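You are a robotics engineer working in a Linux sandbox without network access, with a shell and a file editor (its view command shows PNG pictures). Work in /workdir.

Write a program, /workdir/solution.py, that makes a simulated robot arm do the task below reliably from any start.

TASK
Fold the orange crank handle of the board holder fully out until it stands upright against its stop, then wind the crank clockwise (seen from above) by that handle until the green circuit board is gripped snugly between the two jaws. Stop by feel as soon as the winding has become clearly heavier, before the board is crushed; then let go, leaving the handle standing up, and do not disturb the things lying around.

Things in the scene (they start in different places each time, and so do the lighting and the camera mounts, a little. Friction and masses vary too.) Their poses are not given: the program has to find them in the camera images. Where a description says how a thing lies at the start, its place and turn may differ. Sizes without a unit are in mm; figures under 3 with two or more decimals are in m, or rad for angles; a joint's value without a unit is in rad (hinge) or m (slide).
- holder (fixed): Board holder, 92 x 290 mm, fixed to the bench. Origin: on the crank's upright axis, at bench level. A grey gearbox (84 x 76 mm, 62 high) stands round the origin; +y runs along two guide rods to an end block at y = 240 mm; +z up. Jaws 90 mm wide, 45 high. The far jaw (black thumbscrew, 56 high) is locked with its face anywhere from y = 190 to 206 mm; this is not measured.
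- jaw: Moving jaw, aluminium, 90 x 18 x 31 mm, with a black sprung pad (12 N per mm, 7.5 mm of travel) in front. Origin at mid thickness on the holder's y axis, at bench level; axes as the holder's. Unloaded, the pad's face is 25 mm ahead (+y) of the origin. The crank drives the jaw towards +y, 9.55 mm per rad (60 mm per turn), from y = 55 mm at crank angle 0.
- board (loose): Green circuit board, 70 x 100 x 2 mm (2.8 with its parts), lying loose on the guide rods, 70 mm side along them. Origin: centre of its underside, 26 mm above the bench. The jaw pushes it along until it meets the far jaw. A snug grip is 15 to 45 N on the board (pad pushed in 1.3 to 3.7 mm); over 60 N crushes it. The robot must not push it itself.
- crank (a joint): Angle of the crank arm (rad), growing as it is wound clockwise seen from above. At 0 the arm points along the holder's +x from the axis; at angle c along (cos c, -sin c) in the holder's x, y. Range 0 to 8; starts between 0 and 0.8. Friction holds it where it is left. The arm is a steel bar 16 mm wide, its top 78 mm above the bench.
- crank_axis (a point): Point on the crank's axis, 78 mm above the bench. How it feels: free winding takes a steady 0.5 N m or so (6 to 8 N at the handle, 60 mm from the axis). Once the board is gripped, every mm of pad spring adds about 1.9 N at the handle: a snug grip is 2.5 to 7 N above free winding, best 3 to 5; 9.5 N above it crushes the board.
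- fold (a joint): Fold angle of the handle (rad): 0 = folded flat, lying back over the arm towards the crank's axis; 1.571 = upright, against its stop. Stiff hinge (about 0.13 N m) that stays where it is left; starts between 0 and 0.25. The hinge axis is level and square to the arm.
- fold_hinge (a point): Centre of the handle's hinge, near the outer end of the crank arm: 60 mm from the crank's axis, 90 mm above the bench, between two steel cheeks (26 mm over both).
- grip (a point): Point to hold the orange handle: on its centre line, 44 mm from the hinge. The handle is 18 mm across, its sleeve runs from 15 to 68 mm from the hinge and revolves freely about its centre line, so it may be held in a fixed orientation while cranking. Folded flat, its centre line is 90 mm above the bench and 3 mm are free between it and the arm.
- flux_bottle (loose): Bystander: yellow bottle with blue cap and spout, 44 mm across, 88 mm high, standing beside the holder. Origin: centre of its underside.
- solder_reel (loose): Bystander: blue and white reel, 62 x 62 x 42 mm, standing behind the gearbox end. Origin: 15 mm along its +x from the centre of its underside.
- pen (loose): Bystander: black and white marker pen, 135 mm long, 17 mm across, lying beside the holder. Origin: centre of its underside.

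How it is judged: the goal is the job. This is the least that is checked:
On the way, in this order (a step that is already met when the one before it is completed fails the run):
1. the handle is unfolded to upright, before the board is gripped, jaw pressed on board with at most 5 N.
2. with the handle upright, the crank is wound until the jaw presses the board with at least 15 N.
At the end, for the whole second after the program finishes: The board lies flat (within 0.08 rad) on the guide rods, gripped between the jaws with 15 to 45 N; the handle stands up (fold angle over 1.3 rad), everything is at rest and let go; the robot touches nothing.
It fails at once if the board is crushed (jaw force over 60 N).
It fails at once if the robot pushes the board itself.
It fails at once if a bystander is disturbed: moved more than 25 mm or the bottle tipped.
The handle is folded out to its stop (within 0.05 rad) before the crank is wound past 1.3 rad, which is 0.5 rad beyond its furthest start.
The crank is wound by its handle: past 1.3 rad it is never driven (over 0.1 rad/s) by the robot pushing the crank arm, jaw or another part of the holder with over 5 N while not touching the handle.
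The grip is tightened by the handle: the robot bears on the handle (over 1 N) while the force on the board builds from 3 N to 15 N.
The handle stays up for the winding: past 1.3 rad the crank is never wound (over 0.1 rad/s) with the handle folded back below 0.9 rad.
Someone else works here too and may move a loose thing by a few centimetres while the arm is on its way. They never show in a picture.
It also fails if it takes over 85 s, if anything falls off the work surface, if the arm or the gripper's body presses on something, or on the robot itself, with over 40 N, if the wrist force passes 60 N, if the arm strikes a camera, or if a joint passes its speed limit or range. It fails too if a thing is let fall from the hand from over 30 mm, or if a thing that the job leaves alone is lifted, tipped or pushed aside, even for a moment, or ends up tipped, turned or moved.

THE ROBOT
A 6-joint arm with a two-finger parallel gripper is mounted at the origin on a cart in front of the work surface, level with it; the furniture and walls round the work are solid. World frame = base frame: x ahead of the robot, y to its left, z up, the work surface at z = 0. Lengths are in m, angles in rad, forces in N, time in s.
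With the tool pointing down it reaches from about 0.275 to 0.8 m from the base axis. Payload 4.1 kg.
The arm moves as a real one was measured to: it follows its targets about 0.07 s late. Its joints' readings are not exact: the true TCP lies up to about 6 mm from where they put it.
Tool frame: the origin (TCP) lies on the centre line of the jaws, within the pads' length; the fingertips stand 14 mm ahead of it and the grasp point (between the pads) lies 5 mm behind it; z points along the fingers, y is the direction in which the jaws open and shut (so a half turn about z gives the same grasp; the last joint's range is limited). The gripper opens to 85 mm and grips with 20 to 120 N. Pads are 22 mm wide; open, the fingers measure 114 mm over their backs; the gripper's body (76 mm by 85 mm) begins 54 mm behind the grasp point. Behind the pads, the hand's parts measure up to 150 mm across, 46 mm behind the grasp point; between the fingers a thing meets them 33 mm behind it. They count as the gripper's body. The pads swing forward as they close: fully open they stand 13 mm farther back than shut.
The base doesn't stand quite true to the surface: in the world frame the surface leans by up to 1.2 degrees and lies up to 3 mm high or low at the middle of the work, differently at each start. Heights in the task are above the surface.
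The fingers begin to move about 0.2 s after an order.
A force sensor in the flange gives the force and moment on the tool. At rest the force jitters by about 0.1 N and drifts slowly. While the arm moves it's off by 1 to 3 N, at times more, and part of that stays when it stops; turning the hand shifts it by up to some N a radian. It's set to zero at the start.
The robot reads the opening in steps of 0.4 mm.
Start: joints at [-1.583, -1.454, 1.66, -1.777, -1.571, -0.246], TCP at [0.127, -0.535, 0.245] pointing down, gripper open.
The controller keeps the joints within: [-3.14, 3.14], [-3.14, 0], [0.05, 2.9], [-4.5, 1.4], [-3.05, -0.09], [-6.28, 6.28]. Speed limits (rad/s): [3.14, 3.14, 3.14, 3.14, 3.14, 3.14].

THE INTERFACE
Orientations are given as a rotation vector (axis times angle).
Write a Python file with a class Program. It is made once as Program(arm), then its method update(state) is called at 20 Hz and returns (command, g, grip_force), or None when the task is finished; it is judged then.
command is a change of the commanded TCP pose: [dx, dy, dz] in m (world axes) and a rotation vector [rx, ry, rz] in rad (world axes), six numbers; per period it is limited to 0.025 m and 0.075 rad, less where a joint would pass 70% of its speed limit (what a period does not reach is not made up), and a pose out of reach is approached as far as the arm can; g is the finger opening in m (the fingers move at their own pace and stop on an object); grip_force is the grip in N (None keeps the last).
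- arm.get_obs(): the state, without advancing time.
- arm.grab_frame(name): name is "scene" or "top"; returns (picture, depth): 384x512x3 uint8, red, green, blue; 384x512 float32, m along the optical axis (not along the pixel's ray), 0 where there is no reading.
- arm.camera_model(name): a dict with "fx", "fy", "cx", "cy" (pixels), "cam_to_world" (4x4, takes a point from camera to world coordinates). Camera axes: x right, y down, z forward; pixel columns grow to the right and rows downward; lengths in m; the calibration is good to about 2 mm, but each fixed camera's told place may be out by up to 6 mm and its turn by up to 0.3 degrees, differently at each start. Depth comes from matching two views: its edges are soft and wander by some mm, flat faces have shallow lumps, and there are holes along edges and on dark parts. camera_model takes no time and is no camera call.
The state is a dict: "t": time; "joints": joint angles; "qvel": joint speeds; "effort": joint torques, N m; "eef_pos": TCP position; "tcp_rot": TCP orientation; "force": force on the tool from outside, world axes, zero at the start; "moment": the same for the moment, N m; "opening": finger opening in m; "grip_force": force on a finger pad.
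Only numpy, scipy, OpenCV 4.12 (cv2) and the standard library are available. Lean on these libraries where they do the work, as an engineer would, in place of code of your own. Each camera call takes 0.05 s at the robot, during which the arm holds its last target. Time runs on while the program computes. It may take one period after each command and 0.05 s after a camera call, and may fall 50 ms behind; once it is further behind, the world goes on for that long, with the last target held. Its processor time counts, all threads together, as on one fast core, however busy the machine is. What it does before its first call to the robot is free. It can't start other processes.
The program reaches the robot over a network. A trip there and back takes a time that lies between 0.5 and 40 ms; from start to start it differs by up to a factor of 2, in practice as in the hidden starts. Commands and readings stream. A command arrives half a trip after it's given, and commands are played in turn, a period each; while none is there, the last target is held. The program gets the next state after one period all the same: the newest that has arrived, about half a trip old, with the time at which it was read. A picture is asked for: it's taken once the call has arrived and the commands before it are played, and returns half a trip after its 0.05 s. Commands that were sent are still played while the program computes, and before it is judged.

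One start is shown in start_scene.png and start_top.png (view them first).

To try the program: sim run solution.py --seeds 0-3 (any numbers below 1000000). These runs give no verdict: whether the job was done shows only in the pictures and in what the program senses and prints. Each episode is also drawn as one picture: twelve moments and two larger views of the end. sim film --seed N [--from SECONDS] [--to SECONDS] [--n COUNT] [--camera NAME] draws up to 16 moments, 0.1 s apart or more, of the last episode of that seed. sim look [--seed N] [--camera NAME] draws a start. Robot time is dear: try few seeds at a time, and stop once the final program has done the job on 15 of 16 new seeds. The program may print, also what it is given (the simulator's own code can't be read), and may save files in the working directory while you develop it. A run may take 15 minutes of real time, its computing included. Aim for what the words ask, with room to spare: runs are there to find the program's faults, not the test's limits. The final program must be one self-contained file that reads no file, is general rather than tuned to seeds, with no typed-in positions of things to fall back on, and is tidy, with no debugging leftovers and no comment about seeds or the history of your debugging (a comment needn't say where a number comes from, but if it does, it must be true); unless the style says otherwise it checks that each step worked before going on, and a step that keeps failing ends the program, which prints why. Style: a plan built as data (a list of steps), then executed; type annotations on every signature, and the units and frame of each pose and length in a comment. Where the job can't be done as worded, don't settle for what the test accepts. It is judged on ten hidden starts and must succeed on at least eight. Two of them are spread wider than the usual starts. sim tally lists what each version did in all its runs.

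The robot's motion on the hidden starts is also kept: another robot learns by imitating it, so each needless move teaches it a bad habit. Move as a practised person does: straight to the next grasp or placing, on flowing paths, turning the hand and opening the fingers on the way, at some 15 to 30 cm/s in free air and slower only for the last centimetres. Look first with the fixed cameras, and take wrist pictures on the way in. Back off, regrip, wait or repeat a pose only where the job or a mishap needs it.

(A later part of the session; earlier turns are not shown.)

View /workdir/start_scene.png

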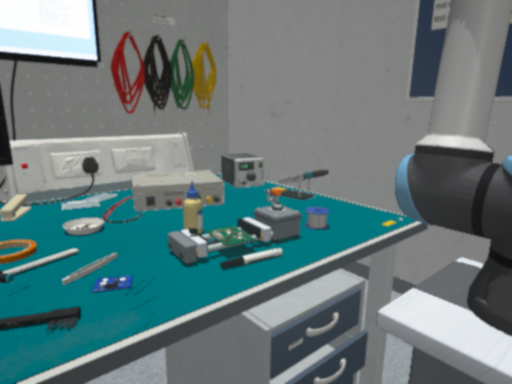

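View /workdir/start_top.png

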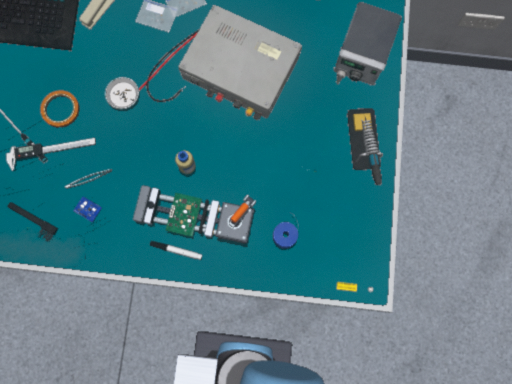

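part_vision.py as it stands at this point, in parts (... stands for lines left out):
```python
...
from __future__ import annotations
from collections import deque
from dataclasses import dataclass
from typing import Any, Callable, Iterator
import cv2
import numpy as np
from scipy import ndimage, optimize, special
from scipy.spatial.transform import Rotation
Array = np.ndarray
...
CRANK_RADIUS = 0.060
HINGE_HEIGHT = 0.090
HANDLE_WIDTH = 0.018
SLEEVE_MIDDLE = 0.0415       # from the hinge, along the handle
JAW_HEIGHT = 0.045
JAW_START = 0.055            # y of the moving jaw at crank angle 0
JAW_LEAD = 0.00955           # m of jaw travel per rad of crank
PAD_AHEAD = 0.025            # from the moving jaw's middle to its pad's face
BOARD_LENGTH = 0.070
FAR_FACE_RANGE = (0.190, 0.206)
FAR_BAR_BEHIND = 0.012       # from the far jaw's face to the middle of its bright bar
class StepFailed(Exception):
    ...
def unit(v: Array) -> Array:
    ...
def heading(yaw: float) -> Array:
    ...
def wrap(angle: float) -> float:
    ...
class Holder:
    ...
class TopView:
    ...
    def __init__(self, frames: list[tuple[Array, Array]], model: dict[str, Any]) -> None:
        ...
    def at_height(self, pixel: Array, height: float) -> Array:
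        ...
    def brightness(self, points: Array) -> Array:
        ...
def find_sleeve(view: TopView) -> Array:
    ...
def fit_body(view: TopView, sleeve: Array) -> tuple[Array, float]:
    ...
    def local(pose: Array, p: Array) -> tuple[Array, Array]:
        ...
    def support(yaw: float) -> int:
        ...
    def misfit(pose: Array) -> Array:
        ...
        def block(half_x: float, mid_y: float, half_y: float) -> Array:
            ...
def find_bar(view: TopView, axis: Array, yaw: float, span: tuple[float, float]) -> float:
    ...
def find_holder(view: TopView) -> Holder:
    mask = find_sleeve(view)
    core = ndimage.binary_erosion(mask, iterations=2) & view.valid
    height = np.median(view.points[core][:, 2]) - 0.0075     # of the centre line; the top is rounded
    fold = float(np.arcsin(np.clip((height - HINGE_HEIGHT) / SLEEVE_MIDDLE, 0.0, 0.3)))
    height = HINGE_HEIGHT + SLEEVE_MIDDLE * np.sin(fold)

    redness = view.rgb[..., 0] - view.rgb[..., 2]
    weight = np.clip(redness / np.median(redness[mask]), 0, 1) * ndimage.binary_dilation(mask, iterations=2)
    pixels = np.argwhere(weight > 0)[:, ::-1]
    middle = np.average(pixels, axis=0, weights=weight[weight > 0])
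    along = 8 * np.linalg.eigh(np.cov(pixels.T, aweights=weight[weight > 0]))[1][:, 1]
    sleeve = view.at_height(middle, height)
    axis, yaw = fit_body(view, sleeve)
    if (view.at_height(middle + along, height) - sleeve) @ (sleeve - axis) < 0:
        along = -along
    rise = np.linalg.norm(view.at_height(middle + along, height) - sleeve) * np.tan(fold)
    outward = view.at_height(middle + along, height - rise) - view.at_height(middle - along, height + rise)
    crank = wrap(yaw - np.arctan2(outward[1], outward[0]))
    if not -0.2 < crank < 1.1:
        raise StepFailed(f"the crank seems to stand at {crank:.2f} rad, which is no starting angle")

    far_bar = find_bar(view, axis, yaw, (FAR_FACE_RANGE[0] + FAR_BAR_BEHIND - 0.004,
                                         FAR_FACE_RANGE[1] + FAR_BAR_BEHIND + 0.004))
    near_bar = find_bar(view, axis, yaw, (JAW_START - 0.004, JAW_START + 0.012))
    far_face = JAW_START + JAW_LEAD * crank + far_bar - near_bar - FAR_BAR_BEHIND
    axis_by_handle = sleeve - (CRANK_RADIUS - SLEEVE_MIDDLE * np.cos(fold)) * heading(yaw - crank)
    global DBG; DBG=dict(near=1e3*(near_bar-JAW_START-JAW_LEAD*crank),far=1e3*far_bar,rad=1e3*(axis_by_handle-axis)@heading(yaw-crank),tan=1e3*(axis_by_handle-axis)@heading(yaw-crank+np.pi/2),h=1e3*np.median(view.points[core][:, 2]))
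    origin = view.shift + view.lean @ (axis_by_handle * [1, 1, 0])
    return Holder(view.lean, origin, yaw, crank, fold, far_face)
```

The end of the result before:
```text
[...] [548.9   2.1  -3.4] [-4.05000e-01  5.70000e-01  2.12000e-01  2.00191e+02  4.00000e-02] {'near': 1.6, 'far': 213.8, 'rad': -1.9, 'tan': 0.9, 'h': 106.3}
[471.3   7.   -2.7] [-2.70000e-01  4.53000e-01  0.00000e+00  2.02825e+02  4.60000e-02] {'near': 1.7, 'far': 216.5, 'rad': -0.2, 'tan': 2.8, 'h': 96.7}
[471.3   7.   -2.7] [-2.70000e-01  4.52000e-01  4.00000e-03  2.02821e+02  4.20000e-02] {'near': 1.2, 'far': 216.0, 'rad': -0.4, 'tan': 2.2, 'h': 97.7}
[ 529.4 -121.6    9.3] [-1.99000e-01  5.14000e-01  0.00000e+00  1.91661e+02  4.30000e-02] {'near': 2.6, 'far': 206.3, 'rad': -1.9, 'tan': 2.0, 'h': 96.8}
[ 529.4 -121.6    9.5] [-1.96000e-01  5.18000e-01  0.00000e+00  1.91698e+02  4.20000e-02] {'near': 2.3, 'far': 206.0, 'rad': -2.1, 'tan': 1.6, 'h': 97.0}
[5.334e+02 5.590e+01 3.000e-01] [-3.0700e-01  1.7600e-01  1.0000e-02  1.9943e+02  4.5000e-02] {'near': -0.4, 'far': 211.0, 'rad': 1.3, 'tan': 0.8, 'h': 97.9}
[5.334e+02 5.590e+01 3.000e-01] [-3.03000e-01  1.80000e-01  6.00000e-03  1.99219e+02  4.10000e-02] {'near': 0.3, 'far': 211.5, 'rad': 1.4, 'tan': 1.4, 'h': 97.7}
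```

```bash
cd /workdir; sed -i 's/\[:, 2\]) - 0.0075 /[:, 2]) - 0.007  /' part_vision.py
cat > exp1.py <<'E'
import pickle,time
DT=.05
class Program:
    def __init__(s,arm):
        s.arm=arm; s.g=s.run(); s.log=[]; s.tag=''; s.open=.085; s.pos=None; s.x={}
    def update(s,st):
        s.st=st
        if s.pos is None:
            s.pos=st['eef_pos'].copy(); s.rot=Rotation.from_rotvec(st['tcp_rot']); s.sp=s.pos.copy(); s.sr=s.rot; s.zero=np.zeros(3)
        try: next(s.g)
        except (StopIteration,StepFailed) as e:
            print(repr(e)); pickle.dump((s.log,s.h.__dict__),open(f'/workdir/data/e_{int(s.h.origin[0]*1e3)}.pkl','wb')); return None
        s.log.append(dict(st,tag=s.tag,cmd=s.pos.copy(),g=s.open,zero=s.zero,**s.x))
        c=np.r_[s.pos-s.sp,(s.rot*s.sr.inv()).as_rotvec()]; s.sp=s.pos.copy(); s.sr=s.rot
        return c,s.open,20.
    def F(s):
        f=s.st['force']-s.zero
        if np.linalg.norm(f)>45: raise StepFailed('force')
        return f
    def run(s):
        h=s.h=find_holder(TopView([s.arm.grab_frame('top') for _ in range(2)],s.arm.camera_model('top')))
        print(h.origin,h.yaw,h.crank,h.fold,h.far_face)
        mid=h.origin+h.lean@heading(h.yaw+np.pi/2)*.1
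        o=h.origin-[0,0,.75*mid[2]]
        up=h.lean[:,2]; a=h.yaw-h.crank; r=h.lean@heading(a); t=np.cross(up,r)
        d=.038
        hd=lambda f:-np.cos(f)*r+np.sin(f)*up
        grip=o+.06*r+.09*up+d*hd(h.fold)
        goal=grip+up*(.013-.011)
        x=r if r@s.rot.as_matrix()[:,0]>0 else -r
        R=Rotation.from_matrix(np.c_[x,np.cross(-up,x),-up]); R0=s.rot; w=(R*R0.inv()).as_rotvec()
        p0=s.pos.copy(); B=[p0,p0+(goal-p0)*[.5,.5,0],goal+up*.14,goal+up*.1,goal]
        s.tag='go'; N=70
        for i in range(1,N+1):
            u=i/N;u=u*u*(3-2*u)
            s.pos=sum(c*u**k*(1-u)**(4-k)*b for k,(c,b) in enumerate(zip([1,4,6,4,1],B)))
            s.rot=Rotation.from_rotvec(w*min(1,u/.8))*R0; s.open=.048
            yield
        s.tag='rest'
        for i in range(8): yield
        s.zero=s.st['force'].copy(); s.tag='close'
        for i in range(45):
            s.open=max(s.open-.001,0.008)
            s.pos=s.pos+t*np.clip((s.F()@t)*4e-5,-6e-4,6e-4); yield
        for nm,ax in (('pt',t),('pr',r)):
            s.tag=nm
            for sg in (1,-1,-1,1):
                s.pos=s.pos+ax*sg*.0005
                for i in range(6): s.F(); yield
        s.tag='fold'; f=h.fold; extra=0
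        while extra<.014:
            F=s.F(); v=.025 if f<1.25 else .01
            tan=np.sin(f)*r+np.cos(f)*up
            s.x=dict(f=f,Fa=F@hd(f),Ft=F@tan,Fs=F@t)
            if f>1.2 and F@tan<-20: break
            s.pos=s.pos+tan*v*DT+2e-5*(hd(f)*(F@hd(f))+t*(F@t))
            if f>=np.pi/2: extra+=v*DT
            f=min(np.pi/2,f+v*DT/d); yield
        s.tag='relax'
        for i in range(20):
            s.pos=s.pos+2e-5*(s.F()+2*r); yield
        s.tag='wind'; c=h.crank; cc=(h.far_face-.15)/JAW_LEAD; v=0
        while c<cc+.3:
            F=s.F(); r=h.lean@heading(h.yaw-c); tan=-np.cross(up,r)
            v=min(v+.005,.06 if c<cc-.8 else .02)
            s.x=dict(c=c,Fa=F@up,Ft=F@tan,Fs=F@r)
            c2=c+v*DT/.06
            s.pos=s.pos+.06*(h.lean@heading(h.yaw-c2)-r)+2e-5*(up*(F@up)+r*(F@r+2)); c=c2; yield
        s.tag='hold'
        for i in range(20): yield
        s.tag='open'; s.open=.05
        for i in range(20): yield
        for i in range(20): s.pos=s.pos+up*.004; yield
E
cat part_vision.py exp1.py > e.py; sim run e.py --seeds 0-1
cat > show.py <<'E'
import pickle,sys,numpy as np
np.set_printoptions(precision=1,suppress=True,linewidth=200,floatmode='fixed')
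L,h=pickle.load(open(sys.argv[1],'rb'))
a=h['yaw']-h['crank']; r=h['lean']@[np.cos(a),np.sin(a),0]; up=h['lean'][:,2]; M=np.c_[r,np.cross(up,r),up]
tags=sys.argv[2].split(','); n=int(sys.argv[3]) if len(sys.argv)>3 else 1
for l in [l for l in L if l['tag'] in tags][::n]:
    print(f"{l['t']:.2f} {l['tag']}",((l['cmd']-h['origin'])@M*1e3),((l['eef_pos']-h['origin'])@M*1e3),(l['force']-l['zero'])@M,np.round(l['moment']@M*10,1),f"o{l['opening']*1e3:.1f} g{l['grip_force']:.0f}",*[f"{k}={l[k]:.2f}" for k in l if k in('f','c','Fa','Ft','Fs')])
E
ls data
```

```text
seed 0: ran (25.7 s, 0.07 s of it while the program computed)
  peaks (forces smoothed over 0.04 s; joint_speed as a share of its limit): {'wrist_N': 21.46, 'joint_speed': 0.36}
  printed:
    [0.50343131 0.08253967 0.00755091] -0.449184528385791 0.022492429812604797 0.01205286843848935 0.19946480270471037
    StopIteration()
seed 1: ran (25.62 s, 0.06 s of it while the program computed)
  peaks (forces smoothed over 0.04 s; joint_speed as a share of its limit): {'wrist_N': 14.67, 'joint_speed': 0.37}
  printed:
    [ 0.56728872  0.0892627  -0.00346448] 0.15442449457315702 0.5995590764123602 0.05206872990141346 0.19722578917973801
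    StopIteration()
seed 0 drawn, picture: /workdir/pics/film_10_0.png
seed 1 drawn, picture: /workdir/pics/film_10_1.png
2 run
e_503.pkl
e_567.pkl
p1799221527.444.pkl
p1799221527.573.pkl
p1799221527.590.pkl
p1799221527.604.pkl
p1799221534.618.pkl
p1799221534.628.pkl
p1799221534.812.pkl
p1799221535.449.pkl
```

View /workdir/pics/film_10_0.png

```bash
cd /workdir; python3 show.py data/e_503.pkl go 6;python3 show.py data/e_503.pkl rest,close,pt,pr,fold,relax 2
```

```bash
cd /workdir; python3 show.py data/e_567.pkl rest,close,pt,pr,fold,relax 2
```

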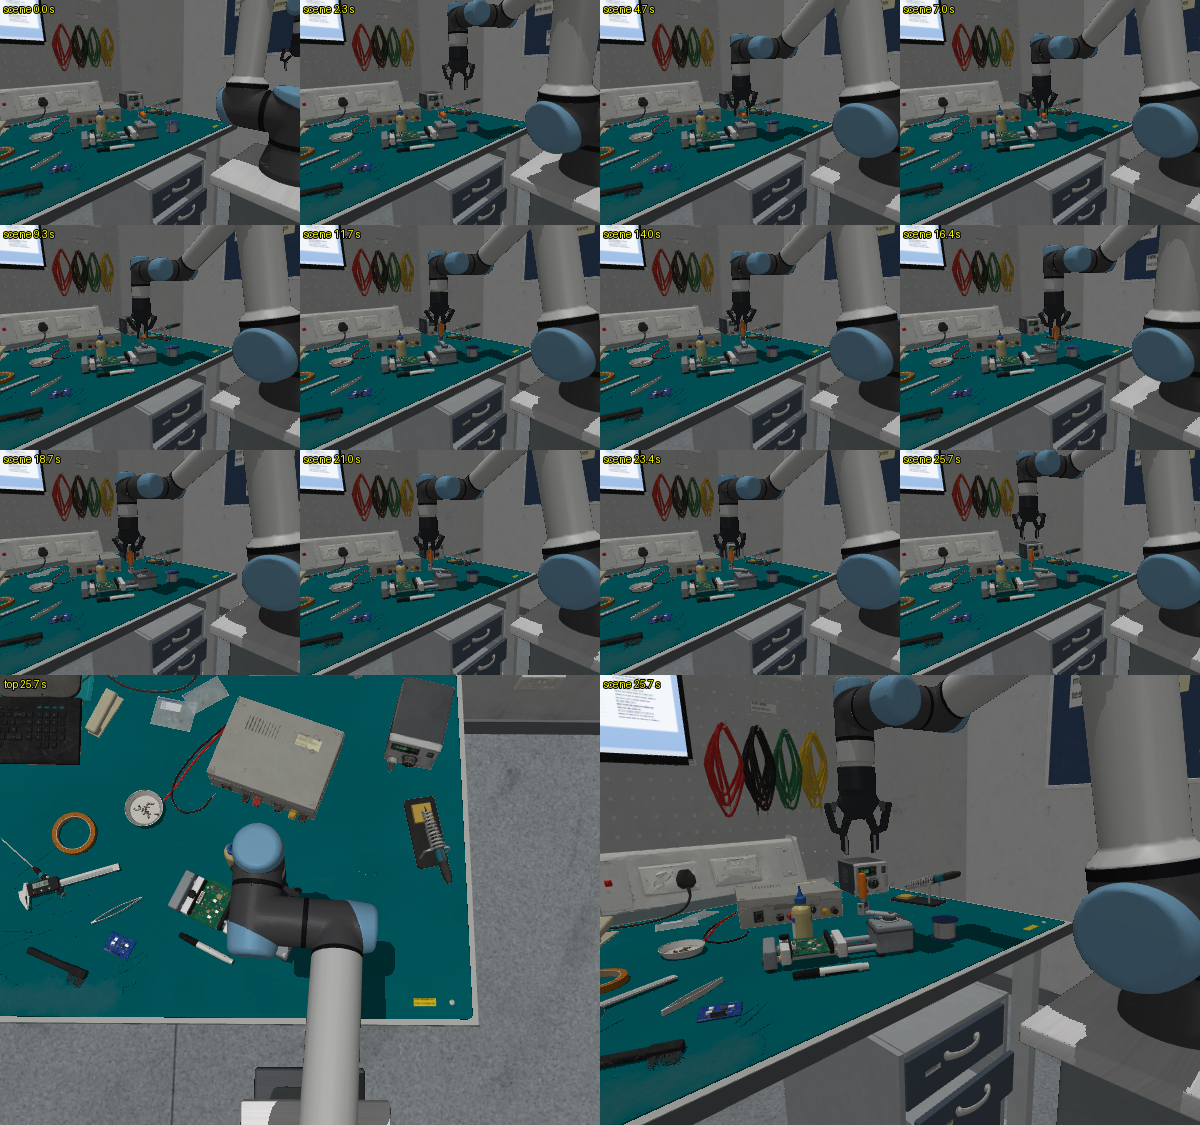

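```text
0.00 go [ -55.8 -717.8  244.2] [ -55.9 -718.7  244.2] [0.0 0.0 0.0] [ 0.0 -0.0  0.0] o85.2 g0
0.52 go [ -51.6 -678.4  243.8] [ -54.4 -704.1  244.0] [-0.3 -0.7 -0.9] [-0.9  0.3 -0.0] o77.6 g0
0.82 go [ -42.0 -589.2  242.5] [ -47.1 -637.5  243.2] [-2.1 -1.4  0.6] [-0.4  0.3  0.1] o48.0 g0
1.12 go [ -28.7 -466.0  239.3] [ -35.2 -528.5  241.2] [-2.2 -0.3 -0.2] [-0.6  0.4  0.0] o48.0 g0
1.42 go [ -14.0 -329.8  233.0] [ -20.7 -395.8  236.6] [-2.0 -0.9 -1.6] [-0.3  0.4  0.1] o48.0 g0
1.72 go [  -0.2 -203.7  222.4] [  -6.3 -262.3  228.3] [-1.9  1.3 -0.6] [-0.1  0.6  0.2] o48.0 g0
2.02 go [  10.4 -105.9  206.1] [   5.9 -149.2  214.8] [-2.4 -1.2  0.2] [-0.2  1.0  0.2] o48.0 g0
2.32 go [ 17.3 -43.7 184.0] [ 14.5 -69.6 195.4] [-3.7 -0.9  1.3] [-0.5  1.0  0.2] o48.0 g0
2.62 go [ 20.6 -13.0 157.0] [ 19.4 -24.7 170.5] [-3.3 -2.2 -0.1] [-0.7  1.1  0.3] o48.0 g0
2.92 go [ 21.8  -2.3 128.5] [ 21.4  -5.8 142.2] [-2.9 -2.0 -0.3] [-1.0  1.2  0.2] o48.0 g0
3.22 go [ 22.0  -0.2 103.5] [ 22.0  -0.7 114.8] [-3.3 -3.3  0.7] [-1.0  1.2  0.3] o48.0 g0
3.52 go [22.0 -0.1 88.2] [22.0 -0.1 94.1] [-3.8 -2.3 -0.6] [-1.2  1.3  0.3] o48.0 g0
3.72 rest [22.0 -0.1 86.1] [22.0 -0.1 87.0] [-3.6 -2.8 -0.7] [-1.3  1.3  0.3] o48.0 g0
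3.82 rest [22.0 -0.1 86.1] [22.0 -0.1 86.1] [-3.2 -2.6 -0.2] [-1.3  1.1  0.2] o48.0 g0
3.92 rest [22.0 -0.1 86.1] [22.1 -0.1 86.1] [-3.5 -2.8 -0.5] [-1.3  1.3  0.2] o48.0 g0
4.02 rest [22.0 -0.1 86.1] [22.1 -0.1 86.1] [-3.8 -2.9 -0.3] [-1.3  1.3  0.2] o48.0 g0
4.12 close [22.0 -0.1 86.1] [22.0 -0.1 86.1] [0.0 0.0 0.0] [-1.3  1.4  0.2] o48.0 g0
4.22 close [22.0 -0.0 86.1] [22.1 -0.1 86.1] [0.1 0.4 0.2] [-1.2  1.3  0.2] o48.0 g0
4.32 close [22.0 -0.0 86.1] [22.1 -0.1 86.1] [-0.2  0.4  0.0] [-1.3  1.3  0.2] o48.0 g0
4.42 close [22.0 -0.0 86.1] [22.1 -0.0 86.1] [-0.2  0.4 -0.0] [-1.3  1.3  0.3] o46.4 g0
4.52 close [22.0  0.0 86.1] [22.1 -0.0 86.1] [-0.3  0.0 -0.2] [-1.3  1.3  0.4] o44.4 g0
4.62 close [22.0  0.0 86.1] [22.0 -0.0 86.1] [-0.2 -0.2 -0.1] [-1.3  1.2  0.2] o42.4 g0
4.72 close [22.0  0.0 86.1] [22.0 -0.0 86.1] [-0.2  0.2 -0.0] [-1.3  1.3  0.3] o40.4 g0
4.82 close [22.0  0.0 86.1] [22.1 -0.0 86.1] [-0.2  0.1 -0.1] [-1.4  1.3  0.2] o38.4 g0
4.92 close [22.0  0.0 86.1] [22.0  0.0 86.1] [-0.1  0.4  0.1] [-1.3  1.3  0.3] o36.4 g0
5.02 close [22.0  0.0 86.1] [22.1  0.0 86.1] [-0.3 -0.0  0.1] [-1.4  1.3  0.2] o34.4 g0
5.12 close [22.0  0.0 86.1] [22.1  0.0 86.1] [-0.2  0.0  0.1] [-1.3  1.3  0.3] o32.4 g0
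5.22 close [22.0  0.0 86.1] [22.1  0.0 86.1] [-0.1 -0.1  0.2] [-1.4  1.4  0.3] o30.4 g0
5.32 close [22.0  0.0 86.1] [22.1  0.0 86.1] [-0.3 -0.1  0.0] [-1.3  1.3  0.2] o28.4 g0
5.42 close [22.0  0.0 86.1] [22.1 -0.0 86.1] [-0.2  0.1 -0.1] [-1.3  1.3  0.2] o26.4 g0
5.52 close [22.0  0.0 86.1] [22.1  0.0 86.1] [-0.3 -0.2  0.1] [-1.3  1.3  0.3] o24.4 g0
5.62 close [22.0  0.0 86.1] [22.1  0.0 86.1] [-0.3  0.0  0.3] [-1.4  1.3  0.2] o22.4 g0
5.72 close [22.0  0.0 86.1] [22.1  0.0 86.1] [-0.3 -0.1 -0.1] [-2.4  1.5  0.2] o20.4 g0
5.82 close [22.0 -0.5 86.1] [22.0 -0.4 86.0] [-1.4 -7.9  0.6] [-22.7   4.3  -0.0] o18.4 g4
5.92 close [22.0 -1.1 86.1] [22.1 -0.9 86.0] [-1.0 -5.5  1.5] [-16.8   4.4   0.3] o17.2 g21
6.02 close [22.0 -1.2 86.1] [22.0 -1.1 86.0] [-0.4 -0.9 -0.4] [-5.1  1.7  0.8] o17.2 g21
6.12 close [22.0 -1.2 86.1] [22.0 -1.2 86.0] [ 0.3  1.0 -1.5] [0.1 0.3 1.0] o17.2 g21
6.22 close [22.0 -1.1 86.1] [22.0 -1.2 86.0] [ 0.3  0.7 -1.3] [-0.5  0.1  0.8] o17.2 g21
6.32 close [22.0 -1.1 86.1] [22.0 -1.1 86.0] [ 0.2  0.4 -1.3] [-1.4  0.8  0.8] o17.2 g21
6.42 pt [22.0 -0.6 86.1] [22.0 -1.1 86.0] [-0.1  0.4 -1.1] [-1.9  1.3  0.9] o17.2 g21
6.52 pt [22.0 -0.6 86.1] [22.0 -0.9 86.0] [-0.8 -3.4  0.2] [-11.2   3.1   0.4] o17.2 g21
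6.62 pt [22.0 -0.6 86.1] [22.0 -0.9 86.0] [-1.1 -3.2  0.4] [-11.5   3.5   0.4] o17.2 g21
6.72 pt [22.0 -1.1 86.1] [22.0 -0.9 86.0] [-1.2 -3.6  0.3] [-11.4   3.4   0.5] o17.2 g21
6.82 pt [22.0 -1.1 86.1] [22.1 -1.2 86.0] [-0.2 -0.2 -1.0] [-3.0  1.1  0.9] o17.2 g21
6.92 pt [22.0 -1.1 86.1] [22.0 -1.2 86.0] [-0.2 -0.3 -1.1] [-2.7  0.7  0.9] o17.2 g21
7.02 pt [22.0 -1.6 86.1] [22.0 -1.2 86.0] [-0.2 -0.2 -1.1] [-2.8  0.6  0.8] o17.2 g21
7.12 pt [22.0 -1.6 86.1] [22.0 -1.3 86.0] [ 0.4  3.5 -1.9] [ 6.5 -1.0  1.2] o17.2 g21
7.22 pt [22.0 -1.6 86.1] [22.0 -1.3 86.0] [ 0.4  3.5 -2.1] [ 6.9 -1.3  1.3] o17.2 g21
7.32 pt [22.0 -1.1 86.1] [22.0 -1.3 86.1] [ 0.6  3.5 -2.1] [ 6.8 -1.3  1.2] o17.2 g21
7.42 pt [22.0 -1.1 86.1] [22.0 -1.1 86.0] [-0.5  0.3 -1.0] [-1.7  1.0  0.9] o17.2 g21
7.52 pt [22.0 -1.1 86.1] [22.0 -1.1 86.0] [-0.3  0.1 -0.7] [-2.0  1.4  0.8] o17.2 g21
7.62 pr [22.5 -1.1 86.1] [22.0 -1.1 86.0] [-0.4  0.3 -0.6] [-1.7  1.5  0.9] o17.2 g21
7.72 pr [22.5 -1.1 86.1] [22.2 -1.2 85.9] [-4.4 -0.3  1.9] [-4.4 12.5  0.7] o17.2 g21
7.82 pr [22.5 -1.1 86.1] [22.2 -1.1 86.0] [-4.8 -0.5  1.9] [-5.0 12.9  0.6] o17.2 g21
7.92 pr [22.0 -1.1 86.1] [22.2 -1.1 85.9] [-4.8 -0.5  1.8] [-5.0 12.7  0.7] o17.2 g21
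8.02 pr [22.0 -1.1 86.1] [22.0 -1.1 86.0] [-0.2  0.0 -0.6] [-2.4  1.4  0.9] o17.2 g21
8.12 pr [22.0 -1.1 86.1] [22.0 -1.1 86.0] [-0.2  0.5 -0.8] [-1.7  1.2  0.9] o17.2 g21
8.22 pr [21.5 -1.1 86.1] [22.0 -1.1 86.0] [-0.2  0.4 -0.6] [-1.7  1.3  1.0] o17.2 g21
8.32 pr [21.5 -1.1 86.1] [21.8 -1.1 86.1] [ 4.3  1.2 -3.2] [ -0.2 -10.5   1.1] o17.2 g21
8.42 pr [21.5 -1.1 86.1] [21.8 -1.1 86.1] [ 4.6  1.2 -3.3] [  0.4 -11.0   1.1] o17.2 g21
8.52 pr [22.0 -1.1 86.1] [21.8 -1.1 86.1] [ 4.4  1.0 -3.4] [  0.3 -10.7   1.0] o17.2 g21
8.62 pr [22.0 -1.1 86.1] [22.0 -1.2 86.0] [ 0.2 -0.4 -0.5] [-2.3  0.5  0.8] o17.2 g21
8.72 pr [22.0 -1.1 86.1] [22.1 -1.2 86.0] [ 0.0 -0.3 -0.4] [-2.9  0.8  0.8] o17.2 g21
8.82 fold [22.1 -1.1 88.6] [22.1 -1.2 86.0] [-0.2 -0.3 -0.9] [-2.9  0.6  0.8] o17.2 g21 f=0.04 Fa=0.16 Ft=-0.86 Fs=-0.30
8.92 fold [22.5 -1.1 91.0] [21.9 -1.2 87.1] [  4.7   1.3 -11.1] [ 1.9 -9.6  1.1] o17.2 g20 f=0.11 Fa=-5.87 Ft=-10.49 Fs=1.33
9.02 fold [23.2 -1.0 93.5] [22.0 -1.3 89.2] [  4.2   1.2 -13.1] [ 2.5 -8.2  0.8] o17.2 g20 f=0.18 Fa=-6.44 Ft=-12.17 Fs=1.17
9.12 fold [24.0 -1.0 95.9] [22.4 -1.2 91.4] [  2.2   0.7 -13.4] [ 1.8 -2.6  0.8] o17.2 g20 f=0.24 Fa=-5.36 Ft=-12.46 Fs=0.67
9.22 fold [24.9 -1.0 98.2] [22.9 -1.2 93.7] [  0.5   0.4 -13.3] [1.2 2.1 0.8] o17.2 g20 f=0.31 Fa=-4.49 Ft=-12.53 Fs=0.44
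9.32 fold [ 25.9  -0.9 100.5] [23.6 -1.2 96.0] [ -0.9   1.0 -13.3] [0.7 5.7 0.7] o17.2 g20 f=0.37 Fa=-4.04 Ft=-12.67 Fs=0.99
9.42 fold [ 27.1  -0.9 102.7] [24.5 -1.1 98.2] [ -1.8   0.3 -13.6] [-0.3  8.3  0.7] o17.2 g20 f=0.44 Fa=-4.19 Ft=-13.11 Fs=0.25
9.52 fold [ 28.4  -0.9 104.8] [ 25.5  -1.1 100.4] [ -2.8   0.1 -14.0] [-0.7 11.1  0.6] o17.2 g20 f=0.51 Fa=-4.34 Ft=-13.65 Fs=0.13
9.62 fold [ 29.9  -0.9 106.8] [ 26.6  -1.1 102.5] [ -3.4   0.2 -13.3] [-0.7 13.7  0.7] o17.2 g20 f=0.57 Fa=-4.31 Ft=-13.00 Fs=0.24
9.72 fold [ 31.5  -0.9 108.8] [ 27.9  -1.1 104.5] [ -5.0  -0.3 -13.8] [-0.6 16.0  0.7] o17.2 g20 f=0.64 Fa=-4.22 Ft=-14.04 Fs=-0.29
9.82 fold [ 33.2  -0.9 110.6] [ 29.4  -1.1 106.5] [ -5.2   0.5 -12.9] [-0.2 17.8  0.7] o17.2 g20 f=0.70 Fa=-4.41 Ft=-13.20 Fs=0.54
9.92 fold [ 35.0  -0.9 112.3] [ 31.0  -1.1 108.3] [ -6.3   0.4 -12.0] [-0.3 19.7  0.6] o17.2 g20 f=0.77 Fa=-3.77 Ft=-13.01 Fs=0.41
10.02 fold [ 36.9  -0.9 113.9] [ 32.7  -1.0 110.1] [ -7.8  -0.2 -12.2] [-0.9 21.9  0.7] o17.2 g20 f=0.83 Fa=-3.77 Ft=-13.97 Fs=-0.18
10.12 fold [ 39.0  -0.8 115.4] [ 34.6  -1.0 111.8] [ -6.8   1.0 -11.2] [-0.4 22.4  0.6] o17.2 g20 f=0.90 Fa=-4.53 Ft=-12.29 Fs=0.98
10.22 fold [ 41.1  -0.8 116.7] [ 36.6  -1.0 113.4] [ -8.1  -0.2 -10.4] [-1.1 23.4  0.5] o17.2 g20 f=0.97 Fa=-3.96 Ft=-12.59 Fs=-0.16
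10.32 fold [ 43.3  -0.9 117.9] [ 38.7  -1.0 114.8] [-8.0 -0.6 -9.2] [-1.6 24.3  0.5] o17.2 g20 f=1.03 Fa=-3.81 Ft=-11.60 Fs=-0.57
10.42 fold [ 45.6  -0.9 118.9] [ 40.9  -0.9 116.1] [-9.0  0.2 -8.3] [-1.3 25.5  0.5] o17.2 g20 f=1.10 Fa=-3.26 Ft=-11.76 Fs=0.23
10.52 fold [ 47.9  -0.8 119.8] [ 43.2  -0.9 117.2] [-9.2  0.3 -8.2] [-0.9 26.5  0.5] o17.2 g20 f=1.16 Fa=-3.88 Ft=-11.74 Fs=0.35
10.62 fold [ 50.3  -0.8 120.6] [ 45.5  -0.9 118.2] [-9.5 -0.1 -6.8] [-1.5 28.1  0.4] o17.2 g21 f=1.23 Fa=-3.27 Ft=-11.25 Fs=-0.11
10.72 fold [ 51.3  -0.8 120.8] [ 47.8  -0.9 119.1] [-10.2  -0.1  -5.3] [-1.3 29.6  0.4] o17.2 g21 f=1.28 Fa=-2.11 Ft=-11.26 Fs=-0.12
10.82 fold [ 52.3  -0.8 121.0] [ 49.4  -0.8 119.5] [-11.0  -0.3  -5.3] [-1.3 30.7  0.4] o17.2 g21 f=1.30 Fa=-2.16 Ft=-11.97 Fs=-0.28
10.92 fold [ 53.3  -0.8 121.1] [ 50.4  -0.8 119.8] [-10.9   0.1  -4.7] [-1.6 31.7  0.2] o17.2 g22 f=1.33 Fa=-1.97 Ft=-11.70 Fs=0.14
11.02 fold [ 54.3  -0.8 121.3] [ 51.4  -0.8 120.0] [-10.8  -0.1  -4.6] [-1.8 32.0  0.3] o17.2 g22 f=1.35 Fa=-2.18 Ft=-11.59 Fs=-0.11
11.12 fold [ 55.2  -0.9 121.4] [ 52.4  -0.8 120.2] [-12.0  -0.8  -4.1] [-2.1 33.7  0.3] o17.2 g22 f=1.38 Fa=-1.76 Ft=-12.52 Fs=-0.84
11.22 fold [ 56.2  -0.9 121.5] [ 53.4  -0.8 120.4] [-12.7  -0.2  -4.2] [-1.9 34.6  0.4] o17.2 g22 f=1.41 Fa=-2.09 Ft=-13.20 Fs=-0.25
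11.32 fold [ 57.2  -0.9 121.6] [ 54.4  -0.8 120.5] [-13.1  -0.6  -3.0] [-1.7 36.8  0.3] o17.2 g23 f=1.43 Fa=-1.14 Ft=-13.38 Fs=-0.63
11.42 fold [ 58.2  -0.9 121.7] [ 55.3  -0.8 120.6] [-12.9  -0.5  -2.7] [-1.3 37.1  0.3] o17.2 g23 f=1.46 Fa=-1.24 Ft=-13.09 Fs=-0.54
11.52 fold [ 59.2  -0.9 121.7] [ 56.3  -0.8 120.7] [-13.6   0.2  -2.1] [-1.0 39.1  0.4] o17.2 g23 f=1.49 Fa=-0.97 Ft=-13.73 Fs=0.20
11.62 fold [ 60.2  -0.9 121.8] [ 57.3  -0.8 120.8] [-14.0   0.3  -1.3] [-0.8 39.9  0.3] o17.2 g24 f=1.51 Fa=-0.44 Ft=-14.10 Fs=0.29
11.72 fold [ 61.2  -0.9 121.8] [ 58.3  -0.8 120.8] [-13.3   0.1  -1.0] [-1.1 39.3  0.3] o17.2 g24 f=1.54 Fa=-0.55 Ft=-13.33 Fs=0.10
11.82 fold [ 62.2  -0.9 121.7] [ 59.3  -0.7 120.9] [-13.5  -0.1  -1.3] [-1.2 39.6  0.2] o17.2 g24 f=1.56 Fa=-1.20 Ft=-13.52 Fs=-0.06
11.92 fold [ 63.2  -0.9 121.7] [ 60.3  -0.7 120.9] [-13.4   0.6  -0.3] [-1.0 41.8  0.2] o17.2 g24 f=1.57 Fa=-0.32 Ft=-13.45 Fs=0.62
12.02 fold [ 64.2  -0.9 121.7] [ 61.3  -0.7 120.9] [-13.2   0.0  -0.9] [-1.2 39.9  0.2] o17.2 g24 f=1.57 Fa=-0.92 Ft=-13.20 Fs=0.01
12.12 fold [ 65.2  -0.9 121.7] [ 62.3  -0.7 120.9] [-12.3   0.4  -0.7] [-0.9 37.2  0.3] o17.2 g23 f=1.57 Fa=-0.73 Ft=-12.31 Fs=0.42
12.22 fold [ 66.2  -0.8 121.6] [ 63.4  -0.7 120.8] [-12.1   0.6  -1.6] [-0.4 34.4  0.3] o17.2 g22 f=1.57 Fa=-1.57 Ft=-12.05 Fs=0.59
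12.32 fold [ 67.2  -0.8 121.5] [ 64.4  -0.7 120.8] [-13.1   0.8  -1.5] [-0.5 35.8  0.2] o17.2 g20 f=1.57 Fa=-1.47 Ft=-13.11 Fs=0.80
12.42 fold [ 68.2  -0.8 121.5] [ 65.1  -0.7 120.6] [-18.8  -0.3   0.5] [-2.7 48.3  0.3] o17.2 g19 f=1.57 Fa=0.53 Ft=-18.83 Fs=-0.32
12.52 relax [ 67.5  -0.8 121.6] [ 65.9  -0.6 120.5] [-21.6  -0.3   1.5] [-3.9 57.2  0.3] o17.2 g19 f=1.57 Fa=1.58 Ft=-20.34 Fs=-0.31
12.62 relax [ 66.7  -0.8 121.7] [ 65.8  -0.6 120.5] [-19.7  -0.3   1.4] [-3.3 51.9  0.2] o17.2 g19 f=1.57 Fa=1.58 Ft=-20.34 Fs=-0.31
12.72 relax [ 66.2  -0.8 121.6] [ 65.4  -0.6 120.7] [-14.5   0.8  -2.3] [-0.3 37.7  0.1] o17.2 g19 f=1.57 Fa=1.58 Ft=-20.34 Fs=-0.31
12.82 relax [ 65.8  -0.8 121.5] [ 65.1  -0.6 120.8] [-10.4   1.5  -3.7] [ 1.3 27.4  0.1] o17.2 g19 f=1.57 Fa=1.58 Ft=-20.34 Fs=-0.31
12.92 relax [ 65.5  -0.7 121.3] [ 64.9  -0.7 120.8] [-8.0  1.1 -3.3] [ 1.0 21.2  0.2] o17.2 g19 f=1.57 Fa=1.58 Ft=-20.34 Fs=-0.31
13.02 relax [ 65.4  -0.7 121.2] [ 64.8  -0.6 120.8] [-6.2  1.1 -2.6] [ 0.4 17.7  0.2] o17.2 g20 f=1.57 Fa=1.58 Ft=-20.34 Fs=-0.31
13.12 relax [ 65.2  -0.6 121.2] [ 64.7  -0.6 120.8] [-5.4  0.8 -2.0] [-0.2 15.5  0.2] o17.2 g20 f=1.57 Fa=1.58 Ft=-20.34 Fs=-0.31
13.22 relax [ 65.1  -0.6 121.1] [ 64.7  -0.6 120.7] [-4.9  0.5 -1.4] [-0.9 13.8  0.2] o17.2 g20 f=1.57 Fa=1.58 Ft=-20.34 Fs=-0.31
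13.32 relax [ 65.0  -0.6 121.0] [ 64.6  -0.6 120.7] [-4.0  0.0 -1.3] [-1.4 12.3  0.1] o17.2 g20 f=1.57 Fa=1.58 Ft=-20.34 Fs=-0.31
13.42 relax [ 64.9  -0.6 121.0] [ 64.6  -0.6 120.7] [-4.0  0.1 -1.0] [-1.6 11.1  0.3] o17.2 g20 f=1.57 Fa=1.58 Ft=-20.34 Fs=-0.31
```

```text
3.73 rest [22.0 -0.0 96.1] [22.0 -0.0 97.2] [ 0.3  3.9 -0.9] [ 0.0 -0.0  0.5] o48.0 g0
3.83 rest [22.0 -0.0 96.1] [22.0 -0.0 96.1] [-0.2  3.9 -1.0] [ 0.0 -0.1  0.6] o48.0 g0
3.92 rest [22.0 -0.0 96.1] [22.0 -0.0 96.1] [-0.1  3.7 -0.3] [ 0.1 -0.0  0.7] o48.0 g0
4.03 rest [22.0 -0.0 96.1] [22.0 -0.0 96.1] [-0.6  3.4 -0.4] [0.2 0.0 0.6] o48.0 g0
4.12 close [22.0 -0.0 96.1] [22.0 -0.0 96.1] [0.0 0.0 0.0] [ 0.2 -0.1  0.6] o48.0 g0
4.22 close [22.0  0.0 96.1] [22.0 -0.0 96.1] [0.1 0.3 0.0] [0.2 0.1 0.6] o48.0 g0
4.33 close [22.0  0.0 96.1] [22.0  0.0 96.1] [0.0 0.1 0.0] [ 0.1 -0.1  0.6] o48.0 g0
4.42 close [22.0  0.0 96.1] [22.0  0.0 96.1] [ 0.2 -0.0  0.2] [ 0.1 -0.1  0.5] o46.4 g0
4.53 close [22.0  0.1 96.1] [22.0  0.0 96.1] [0.2 0.4 0.1] [ 0.2 -0.0  0.7] o44.4 g0
4.62 close [22.0  0.1 96.1] [22.0  0.0 96.1] [0.2 0.1 0.1] [0.1 0.1 0.6] o42.4 g0
4.72 close [22.0  0.1 96.1] [22.0  0.1 96.1] [0.1 0.1 0.1] [0.2 0.0 0.6] o40.4 g0
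4.83 close [22.0  0.1 96.1] [22.0  0.1 96.1] [ 0.1  0.3 -0.0] [ 0.1 -0.1  0.6] o38.4 g0
4.92 close [22.0  0.1 96.1] [22.0  0.1 96.1] [-0.1  0.1  0.1] [ 0.0 -0.0  0.5] o36.4 g0
5.03 close [22.0  0.1 96.1] [22.0  0.1 96.1] [0.0 0.1 0.1] [ 0.2 -0.1  0.5] o34.4 g0
5.12 close [22.0  0.1 96.1] [22.0  0.1 96.1] [0.2 0.1 0.3] [ 0.1 -0.0  0.6] o32.4 g0
5.22 close [22.0  0.1 96.1] [22.0  0.1 96.1] [ 0.1 -0.0  0.2] [ 0.2 -0.1  0.6] o30.4 g0
5.33 close [22.0  0.1 96.1] [22.0  0.1 96.1] [ 0.0 -0.1  0.4] [ 0.1 -0.1  0.6] o28.4 g0
5.42 close [22.0  0.1 96.1] [22.0  0.1 96.1] [-0.1 -0.7  0.4] [-2.3  0.6  0.6] o26.4 g1
5.53 close [22.0 -0.4 96.1] [22.0 -0.3 96.0] [-0.9 -7.0  1.3] [-18.4   3.6   0.3] o24.8 g4
5.62 close [22.0 -1.2 96.1] [22.0 -1.0 95.9] [ -2.2 -11.3   1.4] [-29.4   5.1  -0.2] o22.8 g6
5.72 close [22.0 -2.2 96.1] [22.0 -1.9 95.8] [ -2.2 -13.0   1.6] [-33.5   5.9  -0.2] o20.8 g6
5.83 close [22.0 -3.3 96.1] [22.0 -2.9 95.8] [ -1.7 -13.6   1.7] [-34.0   6.0  -0.3] o18.8 g7
5.92 close [22.0 -4.1 96.1] [22.0 -3.7 95.8] [-2.1 -8.4  1.0] [-21.2   4.9   0.4] o17.2 g22
6.03 close [22.0 -4.4 96.1] [22.0 -4.1 95.9] [-0.0 -2.1 -1.4] [-4.1  0.2  1.4] o17.2 g21
6.12 close [22.0 -4.4 96.1] [21.9 -4.3 95.9] [ 1.2  1.2 -2.2] [ 3.5 -2.3  1.8] o17.2 g21
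6.22 close [22.0 -4.3 96.1] [21.9 -4.3 95.9] [ 1.3  1.4 -2.2] [ 4.1 -2.8  1.8] o17.2 g21
6.33 close [22.0 -4.2 96.1] [21.9 -4.3 95.9] [ 1.0  0.7 -2.0] [ 2.6 -2.1  1.7] o17.2 g21
6.42 pt [22.0 -3.7 96.1] [21.9 -4.2 95.9] [ 0.6  0.5 -1.6] [ 1.7 -1.4  1.6] o17.2 g21
6.53 pt [22.0 -3.7 96.1] [21.9 -4.0 95.9] [ 0.5 -3.0 -0.9] [-6.4  0.4  1.1] o17.2 g21
6.62 pt [22.0 -3.7 96.1] [21.9 -4.0 95.9] [-0.1 -2.6 -0.6] [-7.0  1.0  1.2] o17.2 g21
6.72 pt [22.0 -4.2 96.1] [21.9 -4.0 95.9] [ 0.1 -3.0 -0.5] [-6.8  1.0  1.1] o17.2 g21
6.83 pt [22.0 -4.2 96.1] [22.0 -4.3 95.9] [ 0.9  0.1 -1.4] [ 0.4 -1.5  1.6] o17.2 g21
6.92 pt [22.0 -4.2 96.1] [21.9 -4.3 95.9] [ 1.2  0.4 -1.8] [ 0.8 -2.0  1.7] o17.2 g21
7.03 pt [22.0 -4.7 96.1] [21.9 -4.3 95.9] [ 1.0  0.2 -1.7] [ 0.6 -2.0  1.6] o17.2 g21
7.12 pt [22.0 -4.7 96.1] [21.9 -4.5 95.9] [ 1.7  3.2 -2.2] [ 8.6 -3.6  2.1] o17.2 g21
7.22 pt [22.0 -4.7 96.1] [21.9 -4.5 96.0] [ 2.1  3.2 -2.7] [ 9.0 -4.1  2.1] o17.2 g21
7.33 pt [22.0 -4.2 96.1] [21.9 -4.5 95.9] [ 2.1  3.2 -2.7] [ 9.0 -4.1  2.1] o17.2 g21
7.42 pt [22.0 -4.2 96.1] [21.9 -4.2 95.9] [ 0.8  0.1 -1.8] [ 1.7 -1.9  1.5] o17.2 g21
7.53 pt [22.0 -4.2 96.1] [21.9 -4.2 95.9] [ 0.5  0.3 -1.8] [ 1.4 -1.2  1.5] o17.2 g21
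7.62 pr [22.5 -4.2 96.1] [21.9 -4.2 95.9] [ 0.7  0.6 -1.8] [ 1.6 -1.2  1.6] o17.2 g21
7.72 pr [22.5 -4.2 96.1] [22.1 -4.3 95.9] [-3.2 -0.5  0.5] [-0.8  9.5  1.5] o17.2 g21
7.83 pr [22.5 -4.2 96.1] [22.1 -4.2 95.9] [-3.5 -0.6  1.0] [-1.7  9.9  1.3] o17.2 g22
7.92 pr [22.0 -4.2 96.1] [22.1 -4.2 95.9] [-3.5 -1.0  0.7] [-1.7  9.7  1.3] o17.2 g21
8.03 pr [22.0 -4.2 96.1] [21.9 -4.2 95.9] [ 0.6  0.2 -1.5] [ 0.8 -0.9  1.7] o17.2 g21
8.12 pr [22.0 -4.2 96.1] [21.9 -4.2 95.9] [ 1.4  0.5 -1.4] [ 1.7 -1.5  1.7] o17.2 g21
8.22 pr [21.5 -4.2 96.1] [21.9 -4.2 95.9] [ 0.9  0.1 -1.1] [ 1.7 -1.4  1.7] o17.2 g21
8.32 pr [21.5 -4.2 96.1] [21.7 -4.2 96.0] [ 5.4  0.9 -3.4] [  3.2 -12.5   1.8] o17.2 g21
8.43 pr [21.5 -4.2 96.1] [21.7 -4.2 96.0] [ 5.7  0.7 -3.6] [  3.8 -13.2   1.8] o17.2 g21
8.53 pr [22.0 -4.2 96.1] [21.7 -4.2 96.0] [ 5.6  1.0 -3.6] [  3.8 -13.1   1.9] o17.2 g21
8.62 pr [22.0 -4.2 96.1] [21.9 -4.3 95.9] [ 1.7  0.0 -1.2] [ 1.3 -2.3  1.6] o17.2 g21
8.72 pr [22.0 -4.2 96.1] [22.0 -4.3 95.9] [ 1.2 -0.1 -1.1] [ 0.4 -1.7  1.6] o17.2 g21
8.82 fold [22.2 -4.2 98.6] [21.9 -4.3 95.9] [ 1.1 -0.4 -1.1] [ 0.5 -1.9  1.4] o17.2 g21 f=0.08 Fa=-1.21 Ft=-1.00 Fs=-0.38
8.93 fold [ 22.7  -4.2 101.1] [21.9 -4.3 96.9] [ 3.2  0.6 -7.7] [ 3.3 -6.5  1.7] o17.2 g21 f=0.15 Fa=-4.29 Ft=-7.13 Fs=0.64
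9.03 fold [ 23.5  -4.2 103.5] [22.1 -4.4 98.9] [  4.5   0.7 -11.1] [ 4.0 -6.3  1.2] o17.2 g21 f=0.22 Fa=-6.74 Ft=-9.93 Fs=0.66
9.12 fold [ 24.3  -4.2 105.8] [ 22.5  -4.3 101.2] [  1.5   0.4 -10.1] [ 3.1 -0.8  1.0] o17.2 g21 f=0.28 Fa=-4.23 Ft=-9.30 Fs=0.44
9.22 fold [ 25.3  -4.1 108.1] [ 23.1  -4.3 103.5] [ 0.1  1.0 -9.9] [2.5 4.7 1.1] o17.2 g21 f=0.35 Fa=-3.47 Ft=-9.32 Fs=1.02
9.32 fold [ 26.3  -4.1 110.4] [ 23.9  -4.3 105.7] [-2.4  0.6 -9.8] [2.0 8.7 1.0] o17.2 g21 f=0.41 Fa=-1.74 Ft=-9.91 Fs=0.58
9.43 fold [ 27.5  -4.1 112.6] [ 24.8  -4.2 108.0] [ -3.3  -0.1 -10.2] [ 1.2 12.0  1.0] o17.2 g21 f=0.48 Fa=-1.81 Ft=-10.61 Fs=-0.10
9.53 fold [ 28.8  -4.1 114.7] [ 25.8  -4.2 110.1] [-4.3  0.0 -9.7] [ 1.3 14.5  1.0] o17.2 g21 f=0.55 Fa=-1.34 Ft=-10.51 Fs=0.00
9.62 fold [ 30.2  -4.1 116.8] [ 26.9  -4.2 112.3] [-4.9  0.0 -8.7] [ 1.7 17.3  1.0] o17.2 g21 f=0.61 Fa=-0.95 Ft=-9.90 Fs=0.03
9.72 fold [ 31.8  -4.1 118.7] [ 28.2  -4.2 114.3] [-5.7  0.0 -8.9] [ 1.3 19.9  1.0] o17.2 g21 f=0.68 Fa=-1.08 Ft=-10.50 Fs=0.02
9.82 fold [ 33.5  -4.1 120.6] [ 29.6  -4.1 116.3] [-7.3 -0.2 -8.4] [ 0.9 22.9  1.0] o17.2 g21 f=0.74 Fa=-0.29 Ft=-11.14 Fs=-0.19
9.93 fold [ 35.3  -4.1 122.3] [ 31.2  -4.1 118.2] [-8.4 -0.4 -8.3] [ 1.0 25.1  0.9] o17.2 g21 f=0.81 Fa=-0.15 Ft=-11.80 Fs=-0.38
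10.03 fold [ 37.2  -4.1 124.0] [ 32.9  -4.1 120.0] [-8.6 -0.3 -7.4] [ 0.9 27.4  0.9] o17.2 g21 f=0.87 Fa=-0.15 Ft=-11.31 Fs=-0.30
10.12 fold [ 39.1  -4.1 125.5] [ 34.7  -4.1 121.8] [-9.5  0.1 -5.6] [ 1.2 29.7  0.8] o17.2 g21 f=0.94 Fa=1.03 Ft=-10.97 Fs=0.06
10.22 fold [ 41.2  -4.1 126.9] [ 36.6  -4.1 123.4] [-10.0  -0.2  -5.6] [ 1.0 31.5  0.7] o17.2 g22 f=1.01 Fa=0.60 Ft=-11.40 Fs=-0.24
10.32 fold [ 43.4  -4.2 128.2] [ 38.6  -4.0 124.9] [-10.4  -0.4  -3.9] [ 0.8 32.2  0.6] o17.2 g22 f=1.07 Fa=1.55 Ft=-10.98 Fs=-0.41
10.43 fold [ 45.6  -4.2 129.3] [ 40.8  -4.0 126.4] [-11.1   0.0  -2.6] [ 0.9 33.3  0.7] o17.2 g22 f=1.14 Fa=2.31 Ft=-11.21 Fs=0.03
10.53 fold [ 47.9  -4.2 130.3] [ 43.0  -4.0 127.7] [-11.6  -0.0  -2.1] [ 1.1 34.0  0.7] o17.2 g22 f=1.20 Fa=2.24 Ft=-11.58 Fs=-0.01
10.62 fold [ 49.5  -4.2 130.9] [ 45.2  -4.0 128.9] [-11.0  -0.0  -2.0] [ 0.9 34.8  0.7] o17.2 g22 f=1.27 Fa=1.38 Ft=-11.10 Fs=-0.01
10.72 fold [ 50.4  -4.2 131.3] [ 47.5  -3.9 129.9] [-11.4  -0.4  -0.2] [ 0.8 34.9  0.6] o17.2 g22 f=1.30 Fa=2.88 Ft=-11.02 Fs=-0.39
10.82 fold [ 51.4  -4.2 131.7] [ 48.6  -3.9 130.4] [-11.5   0.5   0.1] [ 1.3 34.1  0.7] o17.2 g23 f=1.32 Fa=2.96 Ft=-11.09 Fs=0.45
10.93 fold [ 52.3  -4.2 132.0] [ 49.5  -3.9 130.8] [-10.9   0.1  -0.4] [ 1.5 33.6  0.5] o17.2 g23 f=1.35 Fa=2.02 Ft=-10.67 Fs=0.14
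11.03 fold [ 53.3  -4.1 132.3] [ 50.5  -3.9 131.1] [-11.1   0.5  -0.0] [ 1.4 34.0  0.7] o17.2 g23 f=1.37 Fa=2.11 Ft=-10.86 Fs=0.50
11.12 fold [ 54.3  -4.1 132.6] [ 51.5  -3.9 131.4] [-11.3   0.4  -0.3] [ 1.2 34.5  0.5] o17.2 g23 f=1.40 Fa=1.59 Ft=-11.16 Fs=0.40
11.22 fold [ 55.2  -4.1 132.8] [ 52.4  -3.9 131.7] [-11.5  -0.5   0.5] [ 0.9 34.3  0.4] o17.2 g23 f=1.43 Fa=2.17 Ft=-11.31 Fs=-0.46
11.32 fold [ 56.2  -4.1 133.0] [ 53.4  -3.9 132.0] [-11.3   0.0   1.0] [ 1.0 34.8  0.4] o17.2 g24 f=1.45 Fa=2.36 Ft=-11.13 Fs=0.05
11.43 fold [ 57.2  -4.1 133.2] [ 54.4  -3.8 132.3] [-11.3   0.2   1.4] [ 1.1 35.6  0.5] o17.2 g24 f=1.48 Fa=2.46 Ft=-11.15 Fs=0.22
11.53 fold [ 58.2  -4.1 133.4] [ 55.4  -3.8 132.5] [-11.5  -0.1   1.9] [ 1.1 36.1  0.6] o17.2 g24 f=1.51 Fa=2.61 Ft=-11.38 Fs=-0.12
11.62 fold [ 59.2  -4.1 133.6] [ 56.3  -3.8 132.7] [-12.1  -0.0   2.1] [ 1.2 37.1  0.5] o17.2 g24 f=1.53 Fa=2.54 Ft=-12.00 Fs=-0.01
11.72 fold [ 60.2  -4.2 133.7] [ 57.4  -3.8 132.9] [-12.5  -0.2   2.8] [ 1.3 38.2  0.5] o17.2 g25 f=1.56 Fa=2.96 Ft=-12.42 Fs=-0.24
11.82 fold [ 61.2  -4.2 133.8] [ 58.3  -3.8 133.1] [-12.9  -0.2   3.2] [ 1.3 39.2  0.5] o17.2 g25 f=1.57 Fa=3.22 Ft=-12.94 Fs=-0.23
11.93 fold [ 62.2  -4.2 133.9] [ 59.3  -3.8 133.3] [-13.1  -0.3   3.9] [ 1.1 40.6  0.5] o17.2 g26 f=1.57 Fa=3.86 Ft=-13.07 Fs=-0.28
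12.03 fold [ 63.2  -4.2 134.1] [ 60.3  -3.8 133.4] [-13.2  -0.2   3.5] [ 1.5 41.1  0.4] o17.2 g26 f=1.57 Fa=3.54 Ft=-13.25 Fs=-0.23
12.12 fold [ 64.2  -4.2 134.2] [ 61.3  -3.8 133.5] [-13.3   0.1   3.5] [ 1.6 41.8  0.4] o17.2 g26 f=1.57 Fa=3.52 Ft=-13.25 Fs=0.05
12.22 fold [ 65.2  -4.2 134.4] [ 62.3  -3.8 133.6] [-13.9   0.4   4.0] [ 2.0 41.7  0.5] o17.2 g27 f=1.57 Fa=4.01 Ft=-13.88 Fs=0.42
12.32 fold [ 66.2  -4.2 134.5] [ 63.2  -3.8 133.8] [-13.2   0.5   3.4] [ 2.2 41.3  0.4] o17.2 g27 f=1.57 Fa=3.41 Ft=-13.25 Fs=0.54
12.43 fold [ 67.2  -4.2 134.6] [ 64.2  -3.8 133.9] [-13.2   0.2   3.4] [ 2.1 39.9  0.4] o17.2 g27 f=1.57 Fa=3.43 Ft=-13.17 Fs=0.25
12.53 fold [ 68.2  -4.1 134.7] [ 65.2  -3.8 133.9] [-14.7   0.4   2.7] [ 2.2 41.4  0.4] o17.2 g28 f=1.57 Fa=2.73 Ft=-14.66 Fs=0.39
12.62 fold [ 69.2  -4.1 134.9] [ 66.1  -3.7 134.0] [-14.5   0.8   2.5] [ 2.1 43.1  0.5] o17.2 g28 f=1.57 Fa=2.51 Ft=-14.55 Fs=0.83
12.72 fold [ 70.2  -4.1 134.9] [ 67.1  -3.7 134.1] [-14.0   0.6   2.1] [ 2.3 41.3  0.3] o17.2 g28 f=1.57 Fa=2.08 Ft=-13.99 Fs=0.57
12.82 fold [ 71.2  -4.0 135.0] [ 68.1  -3.7 134.1] [-14.7   0.6   0.6] [ 1.9 40.9  0.4] o17.2 g28 f=1.57 Fa=0.65 Ft=-14.66 Fs=0.56
12.93 fold [ 72.2  -4.0 135.0] [ 69.1  -3.7 134.1] [-13.7   0.7   0.8] [ 2.0 42.6  0.4] o17.2 g29 f=1.57 Fa=0.82 Ft=-13.72 Fs=0.67
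13.03 fold [ 73.2  -4.0 135.0] [ 70.1  -3.7 134.1] [-14.8  -0.1   0.6] [ 1.6 43.8  0.4] o17.2 g29 f=1.57 Fa=0.61 Ft=-14.85 Fs=-0.06
13.12 fold [ 74.2  -4.0 135.0] [ 71.1  -3.7 134.1] [-12.9   0.7  -0.3] [ 1.9 38.7  0.3] o17.2 g29 f=1.57 Fa=-0.28 Ft=-12.94 Fs=0.66
13.22 relax [ 73.8  -4.0 135.0] [ 72.1  -3.7 134.1] [-12.3   0.6  -0.8] [ 2.2 37.4  0.4] o17.2 g29 f=1.57 Fa=-0.28 Ft=-12.94 Fs=0.66
13.32 relax [ 73.3  -3.9 135.0] [ 72.4  -3.6 134.1] [-13.6   0.8  -0.1] [ 1.8 40.3  0.4] o17.2 g29 f=1.57 Fa=-0.28 Ft=-12.94 Fs=0.66
13.43 relax [ 72.9  -3.9 135.0] [ 72.1  -3.6 134.1] [-10.2   1.2  -1.5] [ 3.6 31.8  0.4] o17.2 g29 f=1.57 Fa=-0.28 Ft=-12.94 Fs=0.66
13.53 relax [ 72.7  -3.8 134.9] [ 71.9  -3.6 134.2] [-7.6  1.7 -2.3] [ 4.4 24.3  0.4] o17.2 g28 f=1.57 Fa=-0.28 Ft=-12.94 Fs=0.66
13.62 relax [ 72.5  -3.8 134.8] [ 71.8  -3.6 134.2] [-5.7  1.8 -2.2] [ 4.2 20.0  0.4] o17.2 g28 f=1.57 Fa=-0.28 Ft=-12.94 Fs=0.66
13.72 relax [ 72.4  -3.7 134.7] [ 71.7  -3.6 134.2] [-5.2  1.4 -2.1] [ 3.4 17.7  0.4] o17.2 g28 f=1.57 Fa=-0.28 Ft=-12.94 Fs=0.66
13.82 relax [ 72.3  -3.7 134.6] [ 71.7  -3.5 134.2] [-4.5  1.2 -1.9] [ 2.6 16.1  0.5] o17.2 g28 f=1.57 Fa=-0.28 Ft=-12.94 Fs=0.66
13.93 relax [ 72.2  -3.6 134.6] [ 71.6  -3.5 134.1] [-4.3  1.0 -1.5] [ 1.8 15.3  0.5] o17.2 g28 f=1.57 Fa=-0.28 Ft=-12.94 Fs=0.66
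14.03 relax [ 72.1  -3.6 134.5] [ 71.6  -3.5 134.1] [-3.6  0.5 -1.1] [ 1.1 14.7  0.6] o17.2 g28 f=1.57 Fa=-0.28 Ft=-12.94 Fs=0.66
14.12 relax [ 72.0  -3.6 134.5] [ 71.5  -3.5 134.1] [-3.7  0.7 -0.6] [ 0.6 14.1  0.5] o17.2 g28 f=1.57 Fa=-0.28 Ft=-12.94 Fs=0.66
```

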